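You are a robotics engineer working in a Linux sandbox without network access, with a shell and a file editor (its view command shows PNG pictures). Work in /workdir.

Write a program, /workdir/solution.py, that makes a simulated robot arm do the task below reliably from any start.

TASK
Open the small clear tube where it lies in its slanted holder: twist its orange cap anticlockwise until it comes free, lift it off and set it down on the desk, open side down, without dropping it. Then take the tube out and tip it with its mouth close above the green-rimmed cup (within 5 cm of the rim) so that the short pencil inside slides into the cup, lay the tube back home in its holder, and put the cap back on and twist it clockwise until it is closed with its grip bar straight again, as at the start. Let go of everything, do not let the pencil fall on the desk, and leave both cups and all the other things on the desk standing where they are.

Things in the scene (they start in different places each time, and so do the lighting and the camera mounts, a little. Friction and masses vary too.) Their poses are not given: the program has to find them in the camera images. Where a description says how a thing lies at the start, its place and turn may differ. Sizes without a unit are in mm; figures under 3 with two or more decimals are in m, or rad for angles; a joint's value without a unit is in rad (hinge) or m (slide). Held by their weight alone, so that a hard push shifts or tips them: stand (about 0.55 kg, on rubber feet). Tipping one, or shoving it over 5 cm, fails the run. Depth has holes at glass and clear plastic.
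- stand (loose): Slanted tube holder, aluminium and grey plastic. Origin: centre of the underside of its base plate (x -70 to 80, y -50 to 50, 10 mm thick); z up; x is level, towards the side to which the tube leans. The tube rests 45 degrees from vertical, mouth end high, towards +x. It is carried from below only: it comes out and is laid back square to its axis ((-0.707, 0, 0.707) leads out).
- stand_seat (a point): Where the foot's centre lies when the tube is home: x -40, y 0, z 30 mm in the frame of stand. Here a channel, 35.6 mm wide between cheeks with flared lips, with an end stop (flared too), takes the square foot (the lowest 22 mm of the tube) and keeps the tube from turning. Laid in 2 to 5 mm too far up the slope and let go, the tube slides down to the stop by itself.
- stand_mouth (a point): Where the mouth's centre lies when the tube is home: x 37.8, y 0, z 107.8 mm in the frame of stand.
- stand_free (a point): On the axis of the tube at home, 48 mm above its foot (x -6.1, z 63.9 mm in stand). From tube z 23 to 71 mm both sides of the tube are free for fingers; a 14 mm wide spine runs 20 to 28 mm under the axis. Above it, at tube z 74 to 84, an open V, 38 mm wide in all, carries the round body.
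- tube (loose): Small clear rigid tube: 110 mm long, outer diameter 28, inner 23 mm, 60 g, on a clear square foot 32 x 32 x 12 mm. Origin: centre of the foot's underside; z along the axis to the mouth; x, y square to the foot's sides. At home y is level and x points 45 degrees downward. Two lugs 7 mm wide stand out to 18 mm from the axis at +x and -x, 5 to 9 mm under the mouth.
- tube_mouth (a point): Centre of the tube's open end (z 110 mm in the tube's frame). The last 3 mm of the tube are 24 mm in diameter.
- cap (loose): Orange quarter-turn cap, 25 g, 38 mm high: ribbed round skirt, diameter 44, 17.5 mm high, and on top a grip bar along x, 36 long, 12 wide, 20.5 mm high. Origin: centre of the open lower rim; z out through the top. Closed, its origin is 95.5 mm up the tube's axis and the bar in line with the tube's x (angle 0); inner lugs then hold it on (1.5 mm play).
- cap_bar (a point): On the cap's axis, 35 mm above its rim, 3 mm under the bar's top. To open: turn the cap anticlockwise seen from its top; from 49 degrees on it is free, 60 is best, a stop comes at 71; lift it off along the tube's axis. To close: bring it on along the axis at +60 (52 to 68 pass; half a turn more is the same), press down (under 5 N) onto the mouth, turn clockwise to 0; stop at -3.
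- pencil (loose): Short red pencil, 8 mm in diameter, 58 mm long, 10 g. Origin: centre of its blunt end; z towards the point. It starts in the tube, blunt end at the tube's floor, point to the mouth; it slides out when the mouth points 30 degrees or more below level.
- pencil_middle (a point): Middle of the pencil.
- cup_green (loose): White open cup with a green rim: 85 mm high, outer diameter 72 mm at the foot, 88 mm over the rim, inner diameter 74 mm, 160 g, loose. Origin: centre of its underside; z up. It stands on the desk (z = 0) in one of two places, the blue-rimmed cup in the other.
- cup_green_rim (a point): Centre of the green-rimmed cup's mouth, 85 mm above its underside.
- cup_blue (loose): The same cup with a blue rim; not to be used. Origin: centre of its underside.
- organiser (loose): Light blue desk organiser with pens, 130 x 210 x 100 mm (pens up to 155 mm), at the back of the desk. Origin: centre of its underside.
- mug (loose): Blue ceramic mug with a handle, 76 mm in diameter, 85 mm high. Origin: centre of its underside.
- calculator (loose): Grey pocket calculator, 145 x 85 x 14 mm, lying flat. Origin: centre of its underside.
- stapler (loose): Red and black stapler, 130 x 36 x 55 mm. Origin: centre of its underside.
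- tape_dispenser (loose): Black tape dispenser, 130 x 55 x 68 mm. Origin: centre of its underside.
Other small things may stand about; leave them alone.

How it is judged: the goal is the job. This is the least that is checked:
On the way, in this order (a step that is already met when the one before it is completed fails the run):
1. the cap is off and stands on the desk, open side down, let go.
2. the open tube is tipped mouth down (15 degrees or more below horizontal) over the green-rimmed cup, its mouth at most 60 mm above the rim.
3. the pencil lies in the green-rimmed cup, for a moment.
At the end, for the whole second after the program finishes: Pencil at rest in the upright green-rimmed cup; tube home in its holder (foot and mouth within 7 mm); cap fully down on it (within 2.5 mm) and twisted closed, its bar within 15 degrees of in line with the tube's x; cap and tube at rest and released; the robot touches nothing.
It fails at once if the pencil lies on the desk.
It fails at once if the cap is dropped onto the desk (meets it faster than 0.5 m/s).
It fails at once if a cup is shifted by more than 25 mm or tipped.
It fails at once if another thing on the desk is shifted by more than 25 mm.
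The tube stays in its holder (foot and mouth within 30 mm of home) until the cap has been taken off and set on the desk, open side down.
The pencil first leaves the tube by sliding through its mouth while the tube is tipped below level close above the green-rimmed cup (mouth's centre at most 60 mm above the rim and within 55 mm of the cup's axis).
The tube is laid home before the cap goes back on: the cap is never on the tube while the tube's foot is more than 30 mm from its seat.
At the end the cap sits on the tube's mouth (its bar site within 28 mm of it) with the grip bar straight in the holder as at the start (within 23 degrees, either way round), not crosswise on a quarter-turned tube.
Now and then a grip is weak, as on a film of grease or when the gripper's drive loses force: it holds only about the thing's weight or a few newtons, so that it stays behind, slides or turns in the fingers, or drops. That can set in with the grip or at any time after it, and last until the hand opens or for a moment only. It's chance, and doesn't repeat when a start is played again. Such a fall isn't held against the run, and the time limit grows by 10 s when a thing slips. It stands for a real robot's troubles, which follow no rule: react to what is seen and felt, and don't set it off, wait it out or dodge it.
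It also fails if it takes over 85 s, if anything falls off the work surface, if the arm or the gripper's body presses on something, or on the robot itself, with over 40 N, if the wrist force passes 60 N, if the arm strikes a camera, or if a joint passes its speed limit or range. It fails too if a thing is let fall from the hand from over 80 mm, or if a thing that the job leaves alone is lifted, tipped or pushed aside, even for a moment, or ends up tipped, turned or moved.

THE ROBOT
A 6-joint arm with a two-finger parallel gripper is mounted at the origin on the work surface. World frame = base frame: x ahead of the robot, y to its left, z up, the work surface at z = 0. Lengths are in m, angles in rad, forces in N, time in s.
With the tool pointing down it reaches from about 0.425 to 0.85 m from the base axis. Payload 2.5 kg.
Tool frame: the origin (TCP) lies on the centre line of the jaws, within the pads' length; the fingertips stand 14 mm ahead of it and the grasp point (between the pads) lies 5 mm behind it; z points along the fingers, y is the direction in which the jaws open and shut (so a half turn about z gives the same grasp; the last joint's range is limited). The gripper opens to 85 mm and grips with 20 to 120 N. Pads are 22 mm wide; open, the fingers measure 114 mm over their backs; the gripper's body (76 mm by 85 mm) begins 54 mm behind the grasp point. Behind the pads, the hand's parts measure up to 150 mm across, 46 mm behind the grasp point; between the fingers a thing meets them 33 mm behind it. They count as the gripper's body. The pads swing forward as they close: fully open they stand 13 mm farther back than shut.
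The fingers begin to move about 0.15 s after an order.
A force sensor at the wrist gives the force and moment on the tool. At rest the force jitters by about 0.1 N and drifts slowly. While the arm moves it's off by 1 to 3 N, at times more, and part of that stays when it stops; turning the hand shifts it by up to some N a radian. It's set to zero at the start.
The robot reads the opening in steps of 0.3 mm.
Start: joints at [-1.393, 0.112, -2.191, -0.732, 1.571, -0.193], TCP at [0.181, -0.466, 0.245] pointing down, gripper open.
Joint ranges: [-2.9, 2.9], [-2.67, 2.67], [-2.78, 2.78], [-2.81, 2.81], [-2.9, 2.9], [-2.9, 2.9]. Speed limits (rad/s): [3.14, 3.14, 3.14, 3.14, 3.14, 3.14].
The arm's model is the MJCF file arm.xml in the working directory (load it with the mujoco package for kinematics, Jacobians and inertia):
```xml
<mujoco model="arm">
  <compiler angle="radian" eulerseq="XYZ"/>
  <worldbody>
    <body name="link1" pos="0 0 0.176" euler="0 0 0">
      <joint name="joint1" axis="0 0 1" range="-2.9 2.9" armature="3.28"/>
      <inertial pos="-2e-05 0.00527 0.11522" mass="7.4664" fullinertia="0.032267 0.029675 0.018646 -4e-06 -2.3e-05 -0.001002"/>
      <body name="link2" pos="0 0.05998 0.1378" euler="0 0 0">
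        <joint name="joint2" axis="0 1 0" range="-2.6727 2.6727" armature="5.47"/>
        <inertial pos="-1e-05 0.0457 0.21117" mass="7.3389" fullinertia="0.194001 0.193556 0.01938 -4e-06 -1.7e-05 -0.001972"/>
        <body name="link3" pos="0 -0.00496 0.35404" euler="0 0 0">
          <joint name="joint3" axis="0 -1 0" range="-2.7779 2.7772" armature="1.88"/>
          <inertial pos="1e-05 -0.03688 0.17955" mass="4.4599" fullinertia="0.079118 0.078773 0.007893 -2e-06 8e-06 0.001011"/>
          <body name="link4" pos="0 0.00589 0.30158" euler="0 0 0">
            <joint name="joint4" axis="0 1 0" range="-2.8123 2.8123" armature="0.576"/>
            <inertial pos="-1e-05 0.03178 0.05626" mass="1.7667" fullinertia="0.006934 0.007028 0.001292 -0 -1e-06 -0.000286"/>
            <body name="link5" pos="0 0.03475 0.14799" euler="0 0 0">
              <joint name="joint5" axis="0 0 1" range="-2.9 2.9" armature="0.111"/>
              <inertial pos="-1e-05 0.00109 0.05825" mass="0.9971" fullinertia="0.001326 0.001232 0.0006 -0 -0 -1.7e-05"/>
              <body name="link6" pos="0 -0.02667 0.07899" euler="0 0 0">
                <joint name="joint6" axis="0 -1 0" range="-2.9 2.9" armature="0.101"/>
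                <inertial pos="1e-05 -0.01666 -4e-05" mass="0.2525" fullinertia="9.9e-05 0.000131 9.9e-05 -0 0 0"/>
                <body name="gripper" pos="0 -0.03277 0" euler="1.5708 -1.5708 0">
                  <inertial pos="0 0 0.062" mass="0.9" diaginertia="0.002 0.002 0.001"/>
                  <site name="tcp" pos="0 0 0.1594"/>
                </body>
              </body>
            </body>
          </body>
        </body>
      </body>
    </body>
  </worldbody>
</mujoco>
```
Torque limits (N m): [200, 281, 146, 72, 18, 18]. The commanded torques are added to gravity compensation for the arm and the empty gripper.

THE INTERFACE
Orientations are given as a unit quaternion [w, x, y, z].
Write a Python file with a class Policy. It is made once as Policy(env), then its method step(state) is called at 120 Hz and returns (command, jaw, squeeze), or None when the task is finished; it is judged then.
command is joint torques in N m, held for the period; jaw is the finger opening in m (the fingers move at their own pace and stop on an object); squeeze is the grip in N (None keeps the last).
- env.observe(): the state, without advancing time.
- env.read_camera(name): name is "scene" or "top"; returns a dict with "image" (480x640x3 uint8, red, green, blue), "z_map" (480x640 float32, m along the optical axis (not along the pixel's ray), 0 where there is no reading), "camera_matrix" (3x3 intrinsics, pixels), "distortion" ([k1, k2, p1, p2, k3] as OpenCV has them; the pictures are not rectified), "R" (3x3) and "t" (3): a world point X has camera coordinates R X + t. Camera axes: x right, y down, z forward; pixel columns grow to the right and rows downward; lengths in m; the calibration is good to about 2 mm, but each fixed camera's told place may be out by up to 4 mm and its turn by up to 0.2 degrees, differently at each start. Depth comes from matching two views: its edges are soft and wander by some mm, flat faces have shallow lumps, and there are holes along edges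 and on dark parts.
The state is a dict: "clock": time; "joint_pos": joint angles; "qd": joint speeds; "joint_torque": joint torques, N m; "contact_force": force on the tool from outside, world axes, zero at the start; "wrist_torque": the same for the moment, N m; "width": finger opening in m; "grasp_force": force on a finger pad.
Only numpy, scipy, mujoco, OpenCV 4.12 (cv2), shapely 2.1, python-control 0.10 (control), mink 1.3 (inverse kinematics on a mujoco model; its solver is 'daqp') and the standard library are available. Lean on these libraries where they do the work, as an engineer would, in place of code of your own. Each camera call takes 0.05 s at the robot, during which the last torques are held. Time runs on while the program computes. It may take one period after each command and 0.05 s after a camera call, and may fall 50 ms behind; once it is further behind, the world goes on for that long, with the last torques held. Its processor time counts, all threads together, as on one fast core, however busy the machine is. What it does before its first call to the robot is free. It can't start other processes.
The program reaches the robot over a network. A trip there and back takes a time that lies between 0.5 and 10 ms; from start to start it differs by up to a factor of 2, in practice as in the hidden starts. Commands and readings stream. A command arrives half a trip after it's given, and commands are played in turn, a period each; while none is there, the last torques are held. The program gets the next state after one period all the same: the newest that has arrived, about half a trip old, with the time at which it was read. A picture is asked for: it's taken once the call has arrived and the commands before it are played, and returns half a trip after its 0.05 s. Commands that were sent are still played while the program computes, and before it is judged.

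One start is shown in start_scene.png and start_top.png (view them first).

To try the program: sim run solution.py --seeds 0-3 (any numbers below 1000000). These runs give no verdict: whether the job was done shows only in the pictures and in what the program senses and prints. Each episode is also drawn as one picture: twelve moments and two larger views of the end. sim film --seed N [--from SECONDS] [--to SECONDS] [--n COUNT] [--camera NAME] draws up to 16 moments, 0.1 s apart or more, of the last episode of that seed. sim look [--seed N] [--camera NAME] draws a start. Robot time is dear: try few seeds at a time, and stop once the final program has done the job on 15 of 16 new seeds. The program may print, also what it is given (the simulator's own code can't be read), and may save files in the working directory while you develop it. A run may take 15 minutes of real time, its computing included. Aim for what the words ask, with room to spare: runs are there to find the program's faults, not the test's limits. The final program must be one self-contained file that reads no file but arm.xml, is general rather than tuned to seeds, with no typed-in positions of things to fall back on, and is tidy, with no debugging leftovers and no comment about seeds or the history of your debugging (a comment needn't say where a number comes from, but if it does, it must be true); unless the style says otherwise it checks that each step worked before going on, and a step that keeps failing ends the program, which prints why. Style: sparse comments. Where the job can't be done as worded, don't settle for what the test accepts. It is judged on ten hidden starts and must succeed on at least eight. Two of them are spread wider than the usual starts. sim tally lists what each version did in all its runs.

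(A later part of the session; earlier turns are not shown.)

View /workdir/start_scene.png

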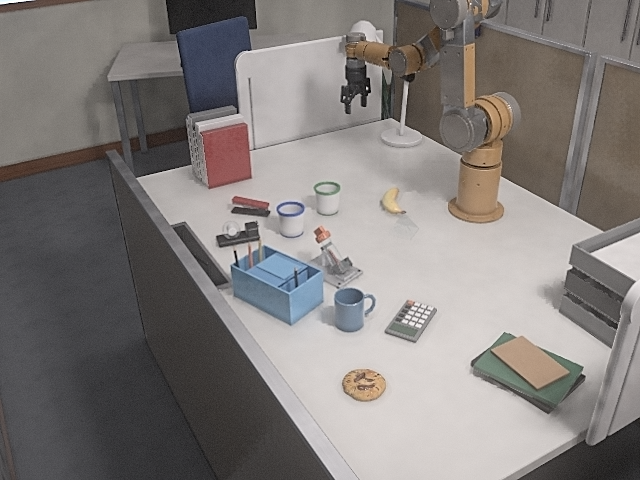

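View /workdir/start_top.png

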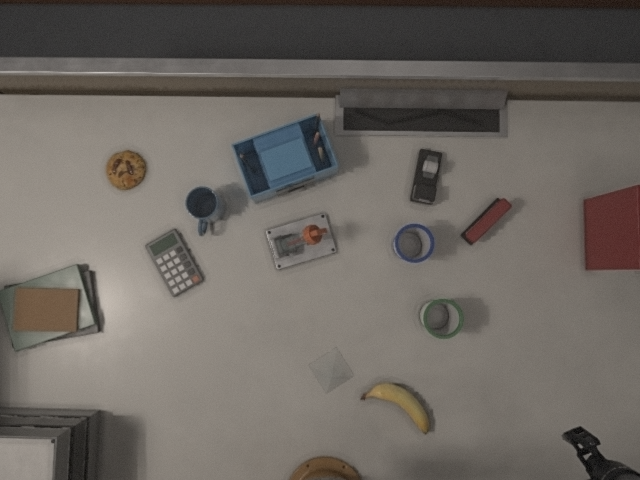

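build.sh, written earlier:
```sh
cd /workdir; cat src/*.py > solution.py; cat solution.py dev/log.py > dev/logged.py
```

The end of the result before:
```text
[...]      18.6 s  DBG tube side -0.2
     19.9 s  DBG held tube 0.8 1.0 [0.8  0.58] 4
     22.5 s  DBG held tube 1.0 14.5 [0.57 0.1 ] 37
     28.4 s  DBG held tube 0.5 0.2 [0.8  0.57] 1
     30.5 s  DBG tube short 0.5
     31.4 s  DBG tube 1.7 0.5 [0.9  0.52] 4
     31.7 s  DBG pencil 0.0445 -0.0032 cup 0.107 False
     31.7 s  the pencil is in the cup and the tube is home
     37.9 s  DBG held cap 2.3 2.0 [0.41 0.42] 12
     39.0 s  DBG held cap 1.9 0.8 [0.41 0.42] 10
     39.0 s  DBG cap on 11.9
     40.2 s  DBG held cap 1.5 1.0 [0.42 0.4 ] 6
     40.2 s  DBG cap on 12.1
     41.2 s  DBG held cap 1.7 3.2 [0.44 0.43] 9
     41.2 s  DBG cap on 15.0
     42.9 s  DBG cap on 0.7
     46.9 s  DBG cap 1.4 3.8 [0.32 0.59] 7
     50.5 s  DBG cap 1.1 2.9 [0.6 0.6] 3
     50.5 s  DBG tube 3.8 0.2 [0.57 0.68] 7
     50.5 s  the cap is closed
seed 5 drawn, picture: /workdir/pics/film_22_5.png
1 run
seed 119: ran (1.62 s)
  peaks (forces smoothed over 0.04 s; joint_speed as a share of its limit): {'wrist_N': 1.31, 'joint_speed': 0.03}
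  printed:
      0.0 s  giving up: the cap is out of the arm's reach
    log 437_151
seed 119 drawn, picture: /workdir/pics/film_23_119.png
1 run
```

```bash
cd /workdir; python dev/rd.py 400_259 4.5-10.5 11-15 34-38 38-45; python dev/v4.py 400_259 10.8 22.5 37.9 39 46.9 50.5; cat > dev/reach.py <<'E'
exec(open('solution.py').read())
A=Arm();A.limits=A.limits+10;lim=A.model.jnt_range[:,1]
for S in (shift(.437,.151)@turn('z',-115.1*DEG),):
  for P in [(0,0,0),(0,0,.006),(0,-.042,.008),(0,.042,.008),(30,0,0),(61,0,0),(61,0,.021)]:
    a,x,h=P;print(P,np.round([(lim-abs(A.ik(S@TUBE_IN_STAND@CAP_ON_TUBE@shift(z=h)@turn('z',a*DEG)@shift(x=x)@bar_grip(b*DEG,0))))[:5].min() for b in(-24,-16,-8,0,8,16,24)],3))
E
python dev/reach.py; python - <<'E'
exec(open('dev/rd.py').read().split("if __name__")[0])
print(heading(load('437_151')['stand'][-1][:,0])/DEG)
E
```

View /workdir/pics/a.png

View /workdir/pics/b.png

```text
(0, 0, 0) [ 0.057  0.016 -0.011 -0.024 -0.034 -0.04  -0.04 ]
(0, 0, 0.006) [ 0.049  0.006 -0.023 -0.038 -0.051 -0.057 -0.052]
(0, -0.042, 0.008) [ 0.109  0.053  0.012 -0.012 -0.029 -0.035 -0.038]
(0, 0.042, 0.008) [ 0.003 -0.028 -0.048 -0.057 -0.065 -0.06  -0.019]
(30, 0, 0) [-0.004 -0.017 -0.024 -0.024 -0.009  0.053  0.188]
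(61, 0, 0) [-0.4   -0.246 -0.014 -0.024  0.033  0.166  0.349]
(61, 0, 0.021) [-0.465 -0.286 -0.085 -0.069  0.024  0.182  0.373]
-115.44341006382172
```

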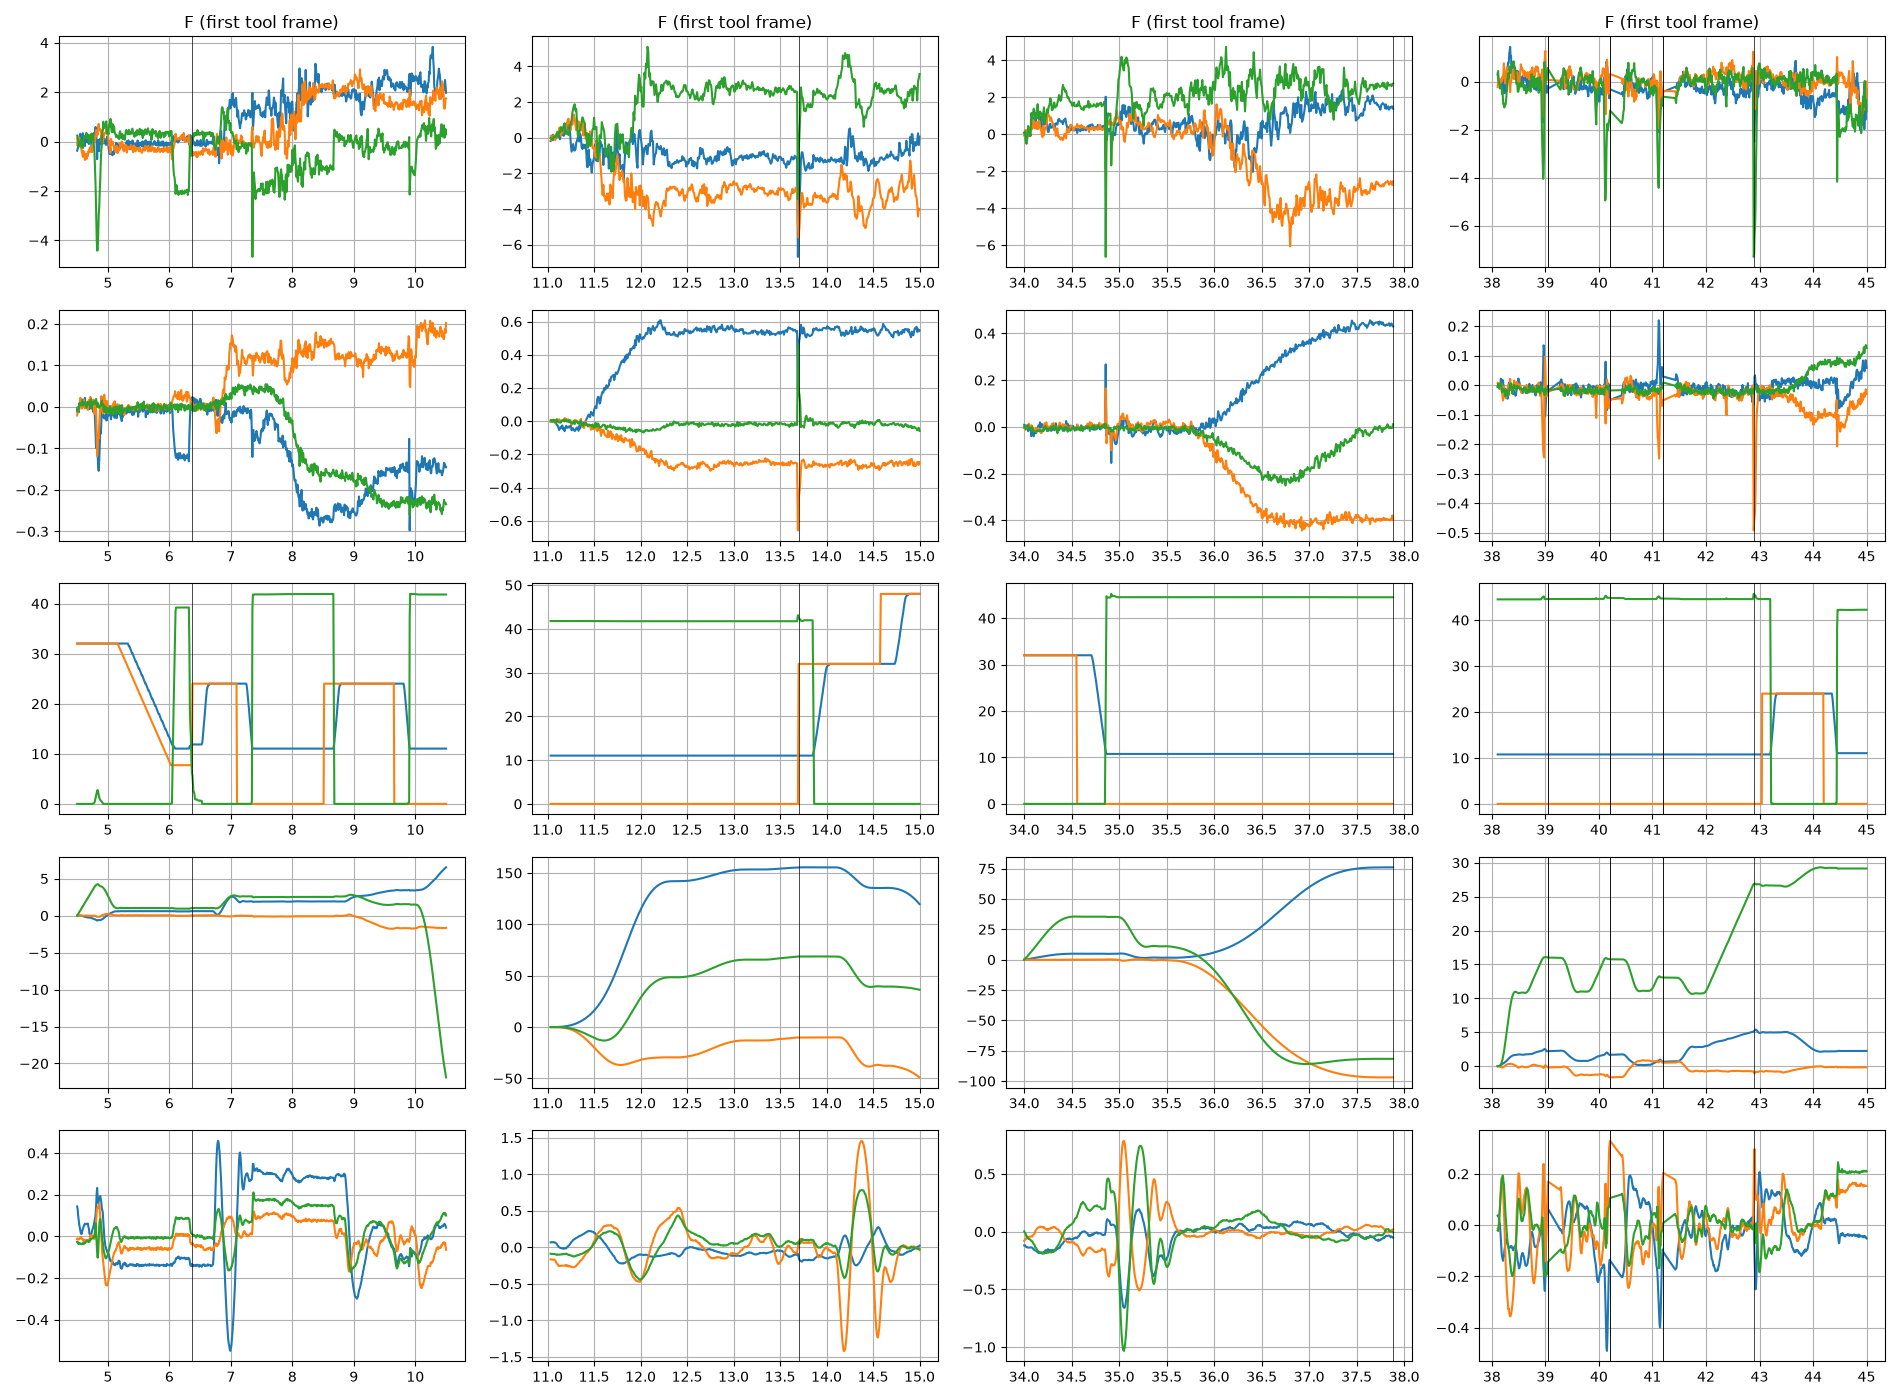

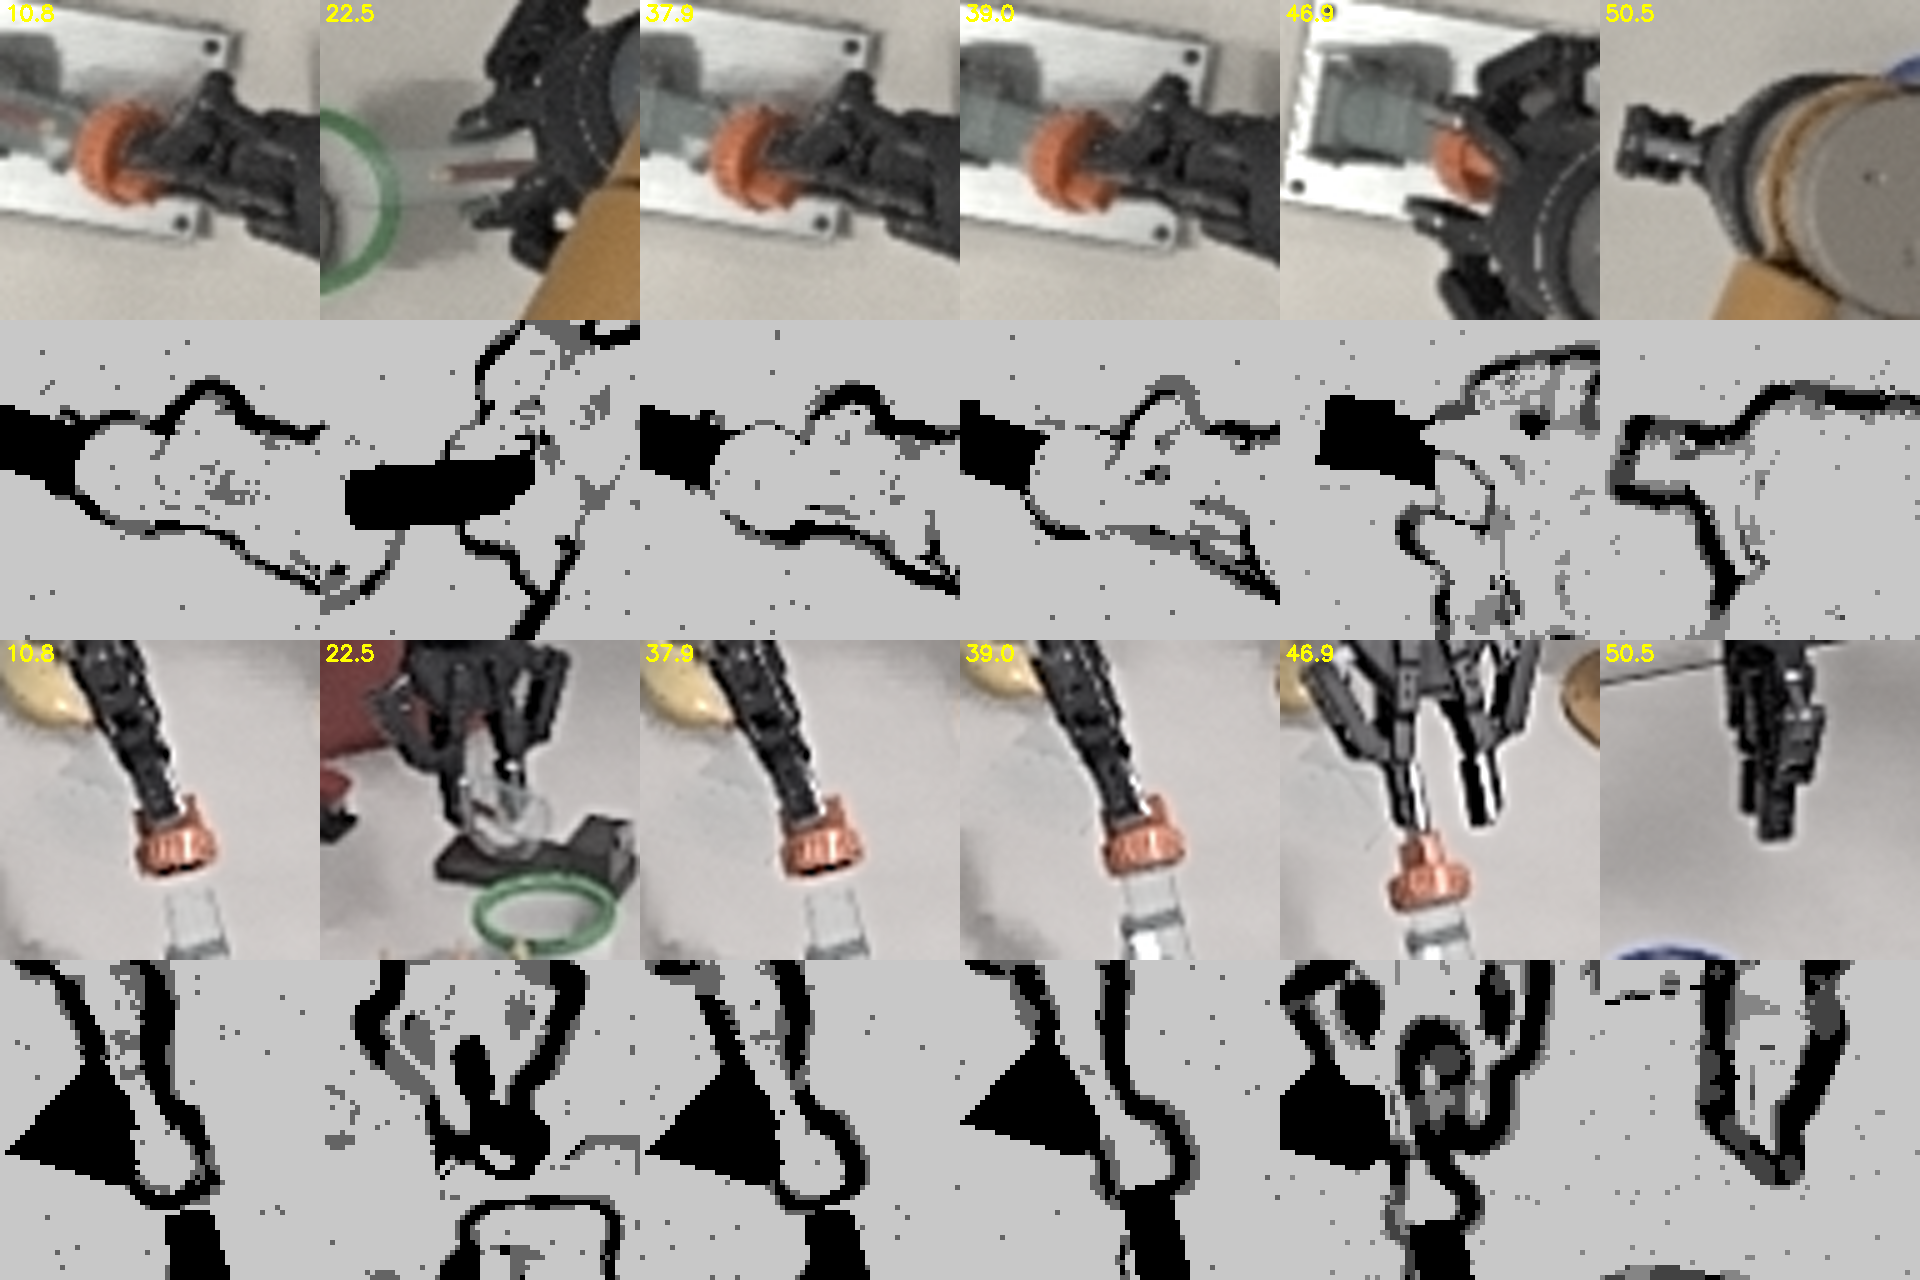

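```bash
cd /workdir; python - <<'E'
import sys;sys.path.insert(0,'dev');from ed import edit
edit('b_vision.py',("    def agreement(",'''    def against(self, pose):
        """Pixels under the silhouette that show the thing not to be there."""
        return -sum(np.minimum(window, 0)[mask > 0].sum() for window, mask in self.masks(pose)) / self.ZOOM ** 2

    def agreement('''))
E
sh build.sh; cat > dev/t_fit.py <<'E'
exec(open('dev/rd.py').read().split("if __name__")[0]);import time
A=Arm()
def rel(a,b,mid):
    d=np.linalg.inv(a@mid)@b@mid;return np.r_[d[:3,3]*1e3,Rotation.from_matrix(d[:3,:3]).as_rotvec()/DEG].round(1)
for n in sys.argv[1:]:
    D=load(n);V=views(D);S=D['stand'][-1];home=S@TUBE_IN_STAND;G=None;print(n)
    for v in V[:2]:v[3].camera.memorise(v[3],home)
    for t,s in D['said']:
        vs=[v for v in V if abs(v[0]-t)<1e-6]
        if not vs:continue
        H=A.fk(vs[0][2]['joint_pos']);vs=[v[3] for v in vs]
        if 'held tube' in s:
            if G is None:G=min([tube_grip(p*DEG,f) for p in(0,10,20,30,40) for f in(0,np.pi)],key=lambda g:norm(H-home@HOVER@g))
            P=H@inv(G);o=tube_outline(vs,P);f,sc=o.fit(P,'xzY')
            print('  tube',t,rel(P,f,TUBE_MIDDLE)[[0,2,4]],'against %.0f -> %.0f'%(o.against(P),o.against(f)),'perturbed',[round(o.against(P@TUBE_MIDDLE@d@inv(TUBE_MIDDLE))-o.against(f)) for d in(shift(x=-.005),shift(z=.005),shift(z=-.005),shift(-.0035,0,.0035),turn('y',.1),turn('y',-.1))])
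        if 'held cap' in s and n!='400_259':
            P=H@inv(bar_grip(0,0));o=cap_outline(vs,P);f,sc=o.fit(P,'xzY');g=o.fit(P,'xz')[0];print('  cap',t,rel(P,f,CAP_MIDDLE)[[0,2,4]],rel(P,g,CAP_MIDDLE)[[0,2]],'against %.0f -> %.0f'%(o.against(P),o.against(f)))
        if 'DBG tube' in s and 'side' not in s and 'short' not in s and 'red' not in s:
            o=tube_outline(vs,home);f=o.fit(home,'xyzXY')[0];print('  home',t,rel(home,f,TUBE_MIDDLE),'against %.0f -> %.0f'%(o.against(home),o.against(f)),[round(o.against(home@d)-o.against(f)) for d in(shift(x=-.005),shift(z=.005),shift(z=-.005),shift(y=.003))])
E
python dev/t_fit.py 400_259 579_195 442_101 497_187 407_248
```

```text
400_259
  home 16.575 [ 1.2 -0.3 -1.4 -0.1 -0.4 -0. ] against 21 -> 14 [50, 45, 16, 55]
  tube 19.9 [ 0.6  0.  -0.9] against 24 -> 20 perturbed [32, 36, 36, 33, 42, 7]
  tube 22.525 [-0.6 -0.4 14.9] against 56 -> 59 perturbed [10, 17, -5, 12, -8, 2]
  tube 28.3917 [ 0.1  0.2 -0.4] against 25 -> 23 perturbed [30, 36, 30, 30, 38, 8]
  home 31.4333 [ 1.  -0.3 -1.2 -0.3 -0.4  0. ] against 22 -> 15 [47, 44, 14, 61]
  home 50.45 [ 2.2 -0.8 -3.1  0.1  0.2  0. ] against 36 -> 27 [55, 24, 17, 61]
579_195
  cap 7.6833 [ 0.5 -0.9 -1. ] [ 0.6 -1.1] against 37 -> 34
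  home 14.675 [ 1.6 -0.2 -1.4  0.1 -0.4  0. ] against 25 -> 16 [43, 43, 20, 66]
  tube 17.9917 [-0.1 -1.   0.9] against 17 -> 13 perturbed [9, 42, 16, 27, 20, 5]
  tube 19.875 [0.9 1.  0.9] against 5 -> 5 perturbed [8, 23, 11, 18, 2, 12]
  tube 25.1083 [-0.1 -1.2  1.5] against 16 -> 12 perturbed [10, 41, 16, 25, 19, 5]
  home 28.1417 [ 1.9 -0.2 -1.8 -0.1 -0.5  0. ] against 25 -> 16 [43, 44, 22, 68]
  cap 36.1667 [-1.9 -4.  -2.6] [-1.7 -3.9] against 72 -> 46
  home 40.3917 [ 2.2 -0.1 -1.7 -0.2 -0.1  0. ] against 32 -> 23 [54, 43, 21, 73]
  home 41.9417 [ 2.2 -0.  -1.8 -0.4 -0.2  0. ] against 31 -> 23 [52, 45, 23, 72]
  cap 52.125 [-0.7 -0.7  0.5] [-0.3 -0.6] against 41 -> 38
  home 60.8583 [ 2.2 -0.1 -2.1 -0.1 -0.3  0. ] against 28 -> 19 [52, 46, 20, 73]
  home 62.4083 [ 1.9 -0.1 -1.9 -0.1 -0.2  0. ] against 27 -> 20 [49, 39, 24, 69]
  cap 71.7833 [-0.6 -1.1 -1.9] [-0.5 -0.8] against 46 -> 44
  home 76.0583 [ 2.5 -0.3 -2.1  0.3  0.2  0. ] against 37 -> 30 [45, 27, 20, 51]
442_101
  cap 7.575 [ 0.3 -1.2 -6.1] [ 0.6 -1.3] against 53 -> 46
  home 14.2583 [ 1.6  0.1 -1.1  0.2 -0.5 -0. ] against 21 -> 12 [43, 43, 19, 45]
  tube 17.5667 [ 1.3 -0.7 -1.2] against 16 -> 12 perturbed [12, 43, 16, 25, 21, 2]
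  tube 19.1583 [0.1 0.3 1.1] against 8 -> 5 perturbed [2, 23, 36, 14, 2, 16]
  tube 24.1 [-0.1 -1.   0.2] against 16 -> 11 perturbed [15, 47, 16, 28, 22, 7]
  home 27.175 [ 2.1  0.1 -1.6  0.1 -0.3 -0. ] against 20 -> 11 [44, 44, 19, 39]
  cap 33.3667 [ 0.7 -0.9 -6. ] [ 1.2 -1. ] against 49 -> 41
  home 37.775 [ 3.   0.1 -1.8 -0.5  0.1 -0. ] against 27 -> 20 [47, 14, 24, 41]
497_187
  cap 7.95 [ 0.8  0.5 -0.9] [0.5 0.7] against 54 -> 50
  home 15.3417 [ 0.2  0.3  0.4 -0.6  0.2 -0. ] against 9 -> 9 [5, 19, 2, 41]
  tube 18.65 [0.  0.2 1.1] against 5 -> 6 perturbed [-2, 10, 19, 1, 11, -3]
  tube 21.8167 [2.7 0.9 4.4] against 17 -> 11 perturbed [20, 28, 15, 26, 4, 18]
  tube 28.4083 [-0.5  0.1  2.1] against 7 -> 7 perturbed [-1, 11, 19, 2, 11, -3]
  home 31.45 [-0.8  0.3  1.3 -0.2 -0.3 -0. ] against 10 -> 9 [7, 18, 3, 36]
  cap 38.1583 [ 0.5  0.8 -2.1] [1.1 0.4] against 51 -> 47
  home 42.4583 [ 3.2  0.7 -2.9 -0.5 -0.2  0. ] against 50 -> 33 [54, 35, 20, 49]
407_248
  cap 7.65 [ 0.3 -0.8 -3.3] [ 0.3 -0.6] against 79 -> 75
  tube 17.3167 [-0.1  0.2  0.7] against 21 -> 22 perturbed [39, 35, 33, 30, 32, 29]
  tube 19.7833 [ 0.7 -0.5  1.8] against 10 -> 8 perturbed [8, 32, 36, 26, 5, 15]
  tube 25.5917 [ 0.2 -0.1  0.6] against 23 -> 20 perturbed [39, 36, 31, 32, 32, 29]
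  home 28.7167 [ 0.1  0.1 -0.1 -0.4  0.1 -0. ] against 37 -> 35 [64, 34, 35, 49]
  cap 34.9083 [ 0.1 -0.2 -2.7] [ 1.  -0.4] against 83 -> 80
  home 39.9583 [ 0.3 -0.3  1.7  0.5  0.3 -0. ] against 43 -> 37 [77, 10, 35, 41]
```

```bash
cd /workdir; python - <<'E'
import sys;sys.path.insert(0,'dev');from ed import edit
edit('e_task.py',
("LEANS = np.array([0, 8, -8, 16, -16, 24])","LEANS = np.array([0, 8, -8, 16, -16, 24, -24])"),
("        as_good = outline","        return max(outline","        as_good = outline.against(self.home) < outline.against(pose) + 22\n"),
("distance < 0.0045 and angle < 5 * DEG","distance < 0.005 and angle < 4 * DEG"),
("    def plan_cap_grips","    def cap_way_in",'''    def plan_cap_grips(self):
        """The grip for lifting: along the axis, or leaning if the elbow would near its stop."""
        options = []
        for flip in (0, np.pi):
            closed = max(self.rate_grip(bar_grip(pitch, flip), [(0,)]) for pitch in LEANS)
            for pitch, lift in grid(LEANS, [0.028, 0.021]):
                merit = self.rate_grip(bar_grip(pitch, flip), [(CAP_FREE,), (CAP_FREE, lift)])
                options.append((merit + closed + 0.4 * lift, (flip, bar_grip(pitch, flip), lift)))
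        self.flip, self.cap_grip, self.cap_lift = best_of(options, "the cap is out of the arm's reach")

'''),
("for pitch in LEANS[:5])","for pitch in LEANS)"),
("            self.plan_cap_grips()\n            self.say(f\"DBG touch","    def regrip",'''            self.plan_cap_grips()
            self.say(f"DBG touch {early*1414:.1f} {across @ self.stand[:3, 1]*1e3:.1f} pitch {grip[0,2]:.2f} {self.cap_grip[0,2]:.2f} {self.cap_lift}")
        return angle

'''),
("            yield from self.line(pose)\n        yield from self.grip(BAR_WIDTH)","            if not (yield from self.line(pose, limit=6 + 15 * lean)):\n                raise Setback(\"the cap does not sit fully down\")\n        yield from self.grip(BAR_WIDTH)"),
("    def twist(","    def take(",'''    def twist(self, angle, end):
        """Turn the cap on the tube, in stages if no single grip can go all the way."""
        while abs(end - angle) > 0.1 * DEG:
            yield from self.pause()
            options = []
            for share in (1, 0.7, 0.5, 0.3):
                stop = angle + share * (end - angle)
                places = [(a,) for a in np.linspace(angle, stop, 4)]
                options += [(self.rate_grip(bar_grip(p, self.flip), places), (bar_grip(p, self.flip), stop)) for p in LEANS]
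                if max(merit for merit, _ in options) > -0.03:
                    break
            grip, stop = best_of(options, "the arm cannot turn the cap")
            yield from self.regrip(grip, angle)
            if not (yield from self.follow(lambda s: self.on_cap(grip, angle + s * (stop - angle)),
                                           least=0.3 + 0.7 * abs(stop - angle), limit=22)):
                raise Setback("the cap does not turn")
            angle = stop
            self.note(cap=self.cap_seat @ turn("z", angle))

'''),
("    def seen_cap_grip","    def take_cap_off",'''    def seen_cap_grip(self, grip):
        """The grip, corrected if the cap is seen to have slid or turned in the fingers."""
        cap = self.hand @ inv(grip)
        outline = cap_outline((yield from self.look()), cap)
        pose, score = outline.fit(cap, "xzY")
        distance, angle = deviation(pose, cap, CAP_MIDDLE)
        self.say(f"DBG held cap {distance*1e3:.1f} {angle/DEG:.1f} {np.round(outline.agreement(pose), 2)} {score-outline.score(cap):.0f} {outline.against(cap)-outline.against(pose):.0f}")
        self.check_load()
        if (distance < 0.0022 and angle < 10 * DEG) or outline.against(cap) < outline.against(pose) + 10:
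            return grip
        if angle < 8 * DEG:
            pose = outline.fit(cap, "xz")[0]
        self.say(f"the cap has moved in the fingers by {distance * 1e3:.0f} mm and {angle / DEG:.0f} degrees")
        return inv(pose) @ self.hand

'''),
("                yield min(gap, 0.02) - (gap > -1 and 0.001 * abs(self.arm.ik(poses[0]) - self.q)[5]), (cap, grip)",
 "                if gap > -1:\n                    effort = 2 * half_turn if self.cap_sure else abs(self.arm.ik(poses[0]) - self.q)[5]\n                    yield min(gap, 0.015) - 0.001 * effort, (cap, grip)"),
("max(o[0] for o in self.cap_picks([self.cap_grip], SKIRT_JAW)) < 0.008","all(o[0] < 0.002 for o in self.cap_picks([self.cap_grip], SKIRT_JAW))"),
("        for nudge in ((0, 0), (-1.5","            if self.gap([start]",'''        for along, across in ((0, 0), (1.6, 0), (-1.6, 0), (0, 1.4), (0, -1.4), (3.2, 0), (-3.2, 0)):
            start = self.on_cap(shift(along / 1000, across / 1000) @ grip, CAP_FREE, 0.017)
'''),
("            if abs(lift) > 0.003:","            if 0.005 < lift < 0.0105:"),
("                yield from self.regrip(self.twist_grip, CAP_FREE)\n",""),
("        if (distance > 0.003 * slack or angle > 4 * DEG * slack) and score > outline.score(tube) + 25 * slack:","        if (distance > 0.003 * slack or angle > 4 * DEG * slack) and outline.against(tube) > outline.against(pose) + 11 * slack:"),
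("{score-outline.score(tube):.0f}","{score-outline.score(tube):.0f} {outline.against(tube)-outline.against(pose):.0f}"),
)
E
cat > dev/stage.py <<'E'


_Real = Policy
class Policy(_Real):
    """dev only: puts the tube or the cap down badly, then leaves it to the recovery"""
    staged = False
    def pour(self, grip):
        if self.staged or MODE[0] != 'tube': return (yield from super().pour(grip))
        self.staged = True
        _, yaw, tilt, roll, h = MODE
        for spot in self.bare_spots((self.home[:3, 3] + self.cup) / 2):
            t = shift(*spot) @ turn('z', yaw * DEG) @ turn('y', tilt * DEG) @ turn('z', roll * DEG) @ inv(TUBE_MIDDLE)
            t = shift(z=h) @ resting(t, TUBE_PARTS)
            if self.gap([t @ grip], 0.06, self.load) > 0.015: break
        yield from self.travel(t @ grip)
        self.say(f'STAGE drop tube {t[:3,3].round(3)} {t[:3,2].round(2)}')
        self.jaw = 0.05; yield from self.wait(0.5); self.jaw = 0; yield from self.wait(0.4)
        self.check_load()
    def put_cap_on(self):
        if self.staged or MODE[0] != 'cap': return (yield from super().put_cap_on())
        self.staged = True
        yield from self.set_cap_down(self.cap_grip)
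        yield from self.line(shift(z=0.045) @ self.hand)
        _, rel, amount = MODE
        mid = shift(*apply(self.cap, [0, 0, 0.009])); best = None
        for k in (0, np.pi):
          az = heading(self.cap[:, 0]) + rel * DEG + k
          for flip in (0, np.pi):
            pick = mid @ shift(z=0.006) @ turn('z', az) @ turn('y', np.pi - 50 * DEG) @ turn('z', flip) @ shift(z=-0.005)
            grip = inv(self.cap) @ pick
            cap = resting(mid @ turn('z', az) @ turn('y', amount * DEG) @ turn('z', -az) @ inv(mid) @ self.cap, CAP_PARTS)
            g = self.gap([pick, pick @ shift(z=-.05), cap @ grip, cap @ grip @ shift(z=-.05)], SKIRT_JAW, ignore=['cap'])
            if best is None or g > best[0]: best = g, pick, grip, cap
        g, pick, grip, cap = best; self.say(f'STAGE gap {g}')
        self.jaw = SKIRT_JAW
        yield from self.travel(pick @ shift(z=-.05)); yield from self.approach(pick); yield from self.grip(SKIRT_WIDTH)
        self.take('cap', grip, CAP_SPHERES)
        yield from self.line(shift(z=.04) @ pick); yield from self.travel(shift(z=.04) @ cap @ grip); yield from self.line(shift(z=.008) @ cap @ grip); yield from self.probe(-UP, .02)
        self.say(f'STAGE cap on side {cap[:3,3].round(3)} {cap[:3,2].round(2)}')
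        raise Setback('staged')
    def empty_tube(self):
        if MODE[0] != 'cap': yield from super().empty_tube()
E
cat > dev/stage.sh <<'E'
cd /workdir; (cat solution.py; echo "MODE=$2"; cat dev/stage.py dev/log.py) > dev/staged_$1.py; sim run dev/staged_$1.py --seeds $1
E
sh build.sh; sim run dev/logged.py --seeds 119; sh dev/stage.sh 7 "('tube',-70,75,0,0.04)"; sh dev/stage.sh 3 "('cap',90,110)"
```

```text
seed 119: ran (7.01 s)
  peaks (forces smoothed over 0.04 s; joint_speed as a share of its limit): {'wrist_N': 1.94, 'joint_speed': 0.57}
  printed:
      0.0 s  holder at [0.437 0.151], -115 degrees; green cup at [ 0.566 -0.343]
    log 437_151
      5.7 s  DBG touch 2.6 2.3 pitch 0.41 -0.28 0.028
      5.7 s  giving up: the arm cannot turn the cap
seed 119 drawn, picture: /workdir/pics/film_24_119.png
1 run
seed 7: stopped at 85.00 s: out of time (85.0 s, 0.47 s of it while the program computed)
  peaks (forces smoothed over 0.04 s; joint_speed as a share of its limit): {'wrist_N': 4.1, 'joint_speed': 0.6}
  printed:
      0.0 s  holder at [0.504 0.249], -97 degrees; green cup at [ 0.485 -0.362]
    log 504_249
      6.0 s  DBG touch -1.5 1.0 pitch 0.00 0.00 0.028
      8.1 s  DBG held cap 0.4 0.1 [0.45 0.38] 1 1
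     10.6 s  DBG cap down -0.3
     14.5 s  DBG cap 1.1 3.8 [0.76 0.72] 1
     14.5 s  DBG tube 1.7 0.6 [0.89 0.58] 7
     14.5 s  the cap stands on the desk
     16.6 s  DBG tube side 0.0
     21.1 s  STAGE drop tube [0.472 0.01  0.055] [ 0.33 -0.91  0.26]
     22.0 s  the thing has slipped from the fingers
     23.2 s  DBG tube 9.9 35.1 [-0.98 -0.79] 282
     25.3 s  DBG tube 12.6 34.3 [-1.   -0.74] 319
     25.3 s  tube at [0.473 0.006 0.016] along [ 0.34 -0.94  0.02], cap at [0.49  0.079 0.   ] along [-0.   -0.01  1.  ]
     33.8 s  DBG held tube 1.3 0.9 [0.85 0.62] 7 8
     35.8 s  DBG tube short 1.1
     36.8 s  DBG tube 1.7 0.8 [0.89 0.56] 8
     46.9 s  DBG tube side 0.0
     48.1 s  DBG held tube 1.6 1.0 [0.84 0.58] 8 7
     50.8 s  DBG held tube 2.0 1.3 [0.16 0.75] 2 1
     56.6 s  DBG held tube 0.9 0.6 [0.85 0.6 ] 5 5
     58.7 s  DBG tube short 0.5
     59.7 s  DBG tube 1.2 0.8 [0.9  0.58] 8
     59.9 s  DBG pencil 0.0611 -0.0026 cup 0.040 False
     59.9 s  the pencil is in the cup and the tube is home
     70.4 s  DBG held cap 0.4 1.2 [0.48 0.39] 0 0
     72.1 s  DBG cap on -0.0
     74.7 s  DBG cap 1.4 1.1 [0.65 0.66] 3
     74.7 s  DBG tube 8.8 0.2 [0.54 0.7 ] 27
     76.8 s  DBG cap 1.3 2.6 [0.66 0.66] 4
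     76.8 s  DBG tube 6.9 1.2 [0.55 0.71] 22
     76.8 s  the cap does not sit straight on the tube
     78.1 s  DBG tube 8.9 1.5 [0.56 0.71] 23
     79.6 s  DBG tube 5.2 0.2 [0.55 0.71] 15
     79.6 s  tube at [0.51 0.29 0.03] along [-0.09 -0.7   0.71], cap at [0.501 0.222 0.097] along [-0.05 -0.65  0.76]
seed 7 drawn, picture: /workdir/pics/film_25_7.png
1 run
seed 3: ran (75.17 s, 0.25 s of it while the program computed)
  peaks (forces smoothed over 0.04 s; joint_speed as a share of its limit): {'wrist_N': 25.98, 'joint_speed': 0.61}
  printed:
      0.0 s  holder at [0.443 0.102], -103 degrees; green cup at [ 0.518 -0.296]
    log 442_101
      5.3 s  DBG touch -1.5 -0.9 pitch 0.00 0.00 0.028
      7.5 s  DBG held cap 1.3 1.3 [0.46 0.45] 4 6
     10.1 s  DBG cap down -0.2
     14.2 s  DBG cap 1.4 2.2 [0.78 0.73] 4
     14.2 s  DBG tube 2.1 0.3 [0.9  0.57] 6
     14.2 s  the cap stands on the desk
     14.2 s  the pencil is in the cup and the tube is home
     20.8 s  DBG cap down -0.2
     21.6 s  STAGE gap 0.015095082987520034
     29.9 s  STAGE cap on side [ 0.438 -0.075  0.027] [ 0.73  0.59 -0.34]
     29.9 s  staged
     30.9 s  DBG tube 2.7 1.4 [0.26 0.84] 11
     30.9 s  DBG cap 10.1 0.6 [0.   0.16] 20
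     34.1 s  DBG tube 2.8 0.4 [0.9  0.83] 8
     34.1 s  tube at [0.451 0.142 0.03 ] along [-0.16 -0.69  0.71], cap at [ 0.454 -0.064  0.001] along [-0.04 -0.    1.  ]
     42.5 s  DBG held cap 2.5 6.5 [0.37 0.41] 14 12
     42.5 s  the cap has moved in the fingers by 3 mm and 7 degrees
     43.4 s  DBG cap on 15.4
     44.1 s  DBG cap on 15.4
     44.7 s  DBG cap on 15.4
     45.4 s  DBG cap on 15.4
     46.1 s  DBG cap on 15.4
     46.7 s  DBG cap on 15.5
     47.4 s  DBG cap on 15.4
     47.4 s  the cap does not go on: gripping it afresh on the desk
     50.1 s  DBG cap down -1.6
     57.1 s  DBG held cap 3.3 10.1 [0.34 0.43] 31 25
     57.1 s  the cap has moved in the fingers by 3 mm and 10 degrees
     58.4 s  DBG cap on 14.3
     59.1 s  DBG cap on 15.8
     59.8 s  DBG cap on 14.1
     60.6 s  DBG cap on 14.0
     61.2 s  DBG cap on 15.4
     61.9 s  DBG cap on 16.3
     62.6 s  DBG cap on 14.4
     62.6 s  the cap does not go on: gripping it afresh on the desk
     65.4 s  DBG cap down -3.0
     65.8 s  the cap does not go on
     66.7 s  DBG tube 2.6 1.4 [0.89 0.85] 21
     66.7 s  DBG cap 6.7 4.7 [0.61 0.55] 33
     68.3 s  DBG tube 2.5 0.9 [0.89 0.86] 16
     68.3 s  tube at [0.452 0.141 0.03 ] along [-0.16 -0.69  0.71], cap at [ 0.46  -0.056  0.028] along [-0.64 -0.5  -0.59]
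     73.9 s  giving up: the arm has run into something
seed 3 drawn, picture: /workdir/pics/film_26_3.png
1 run
```

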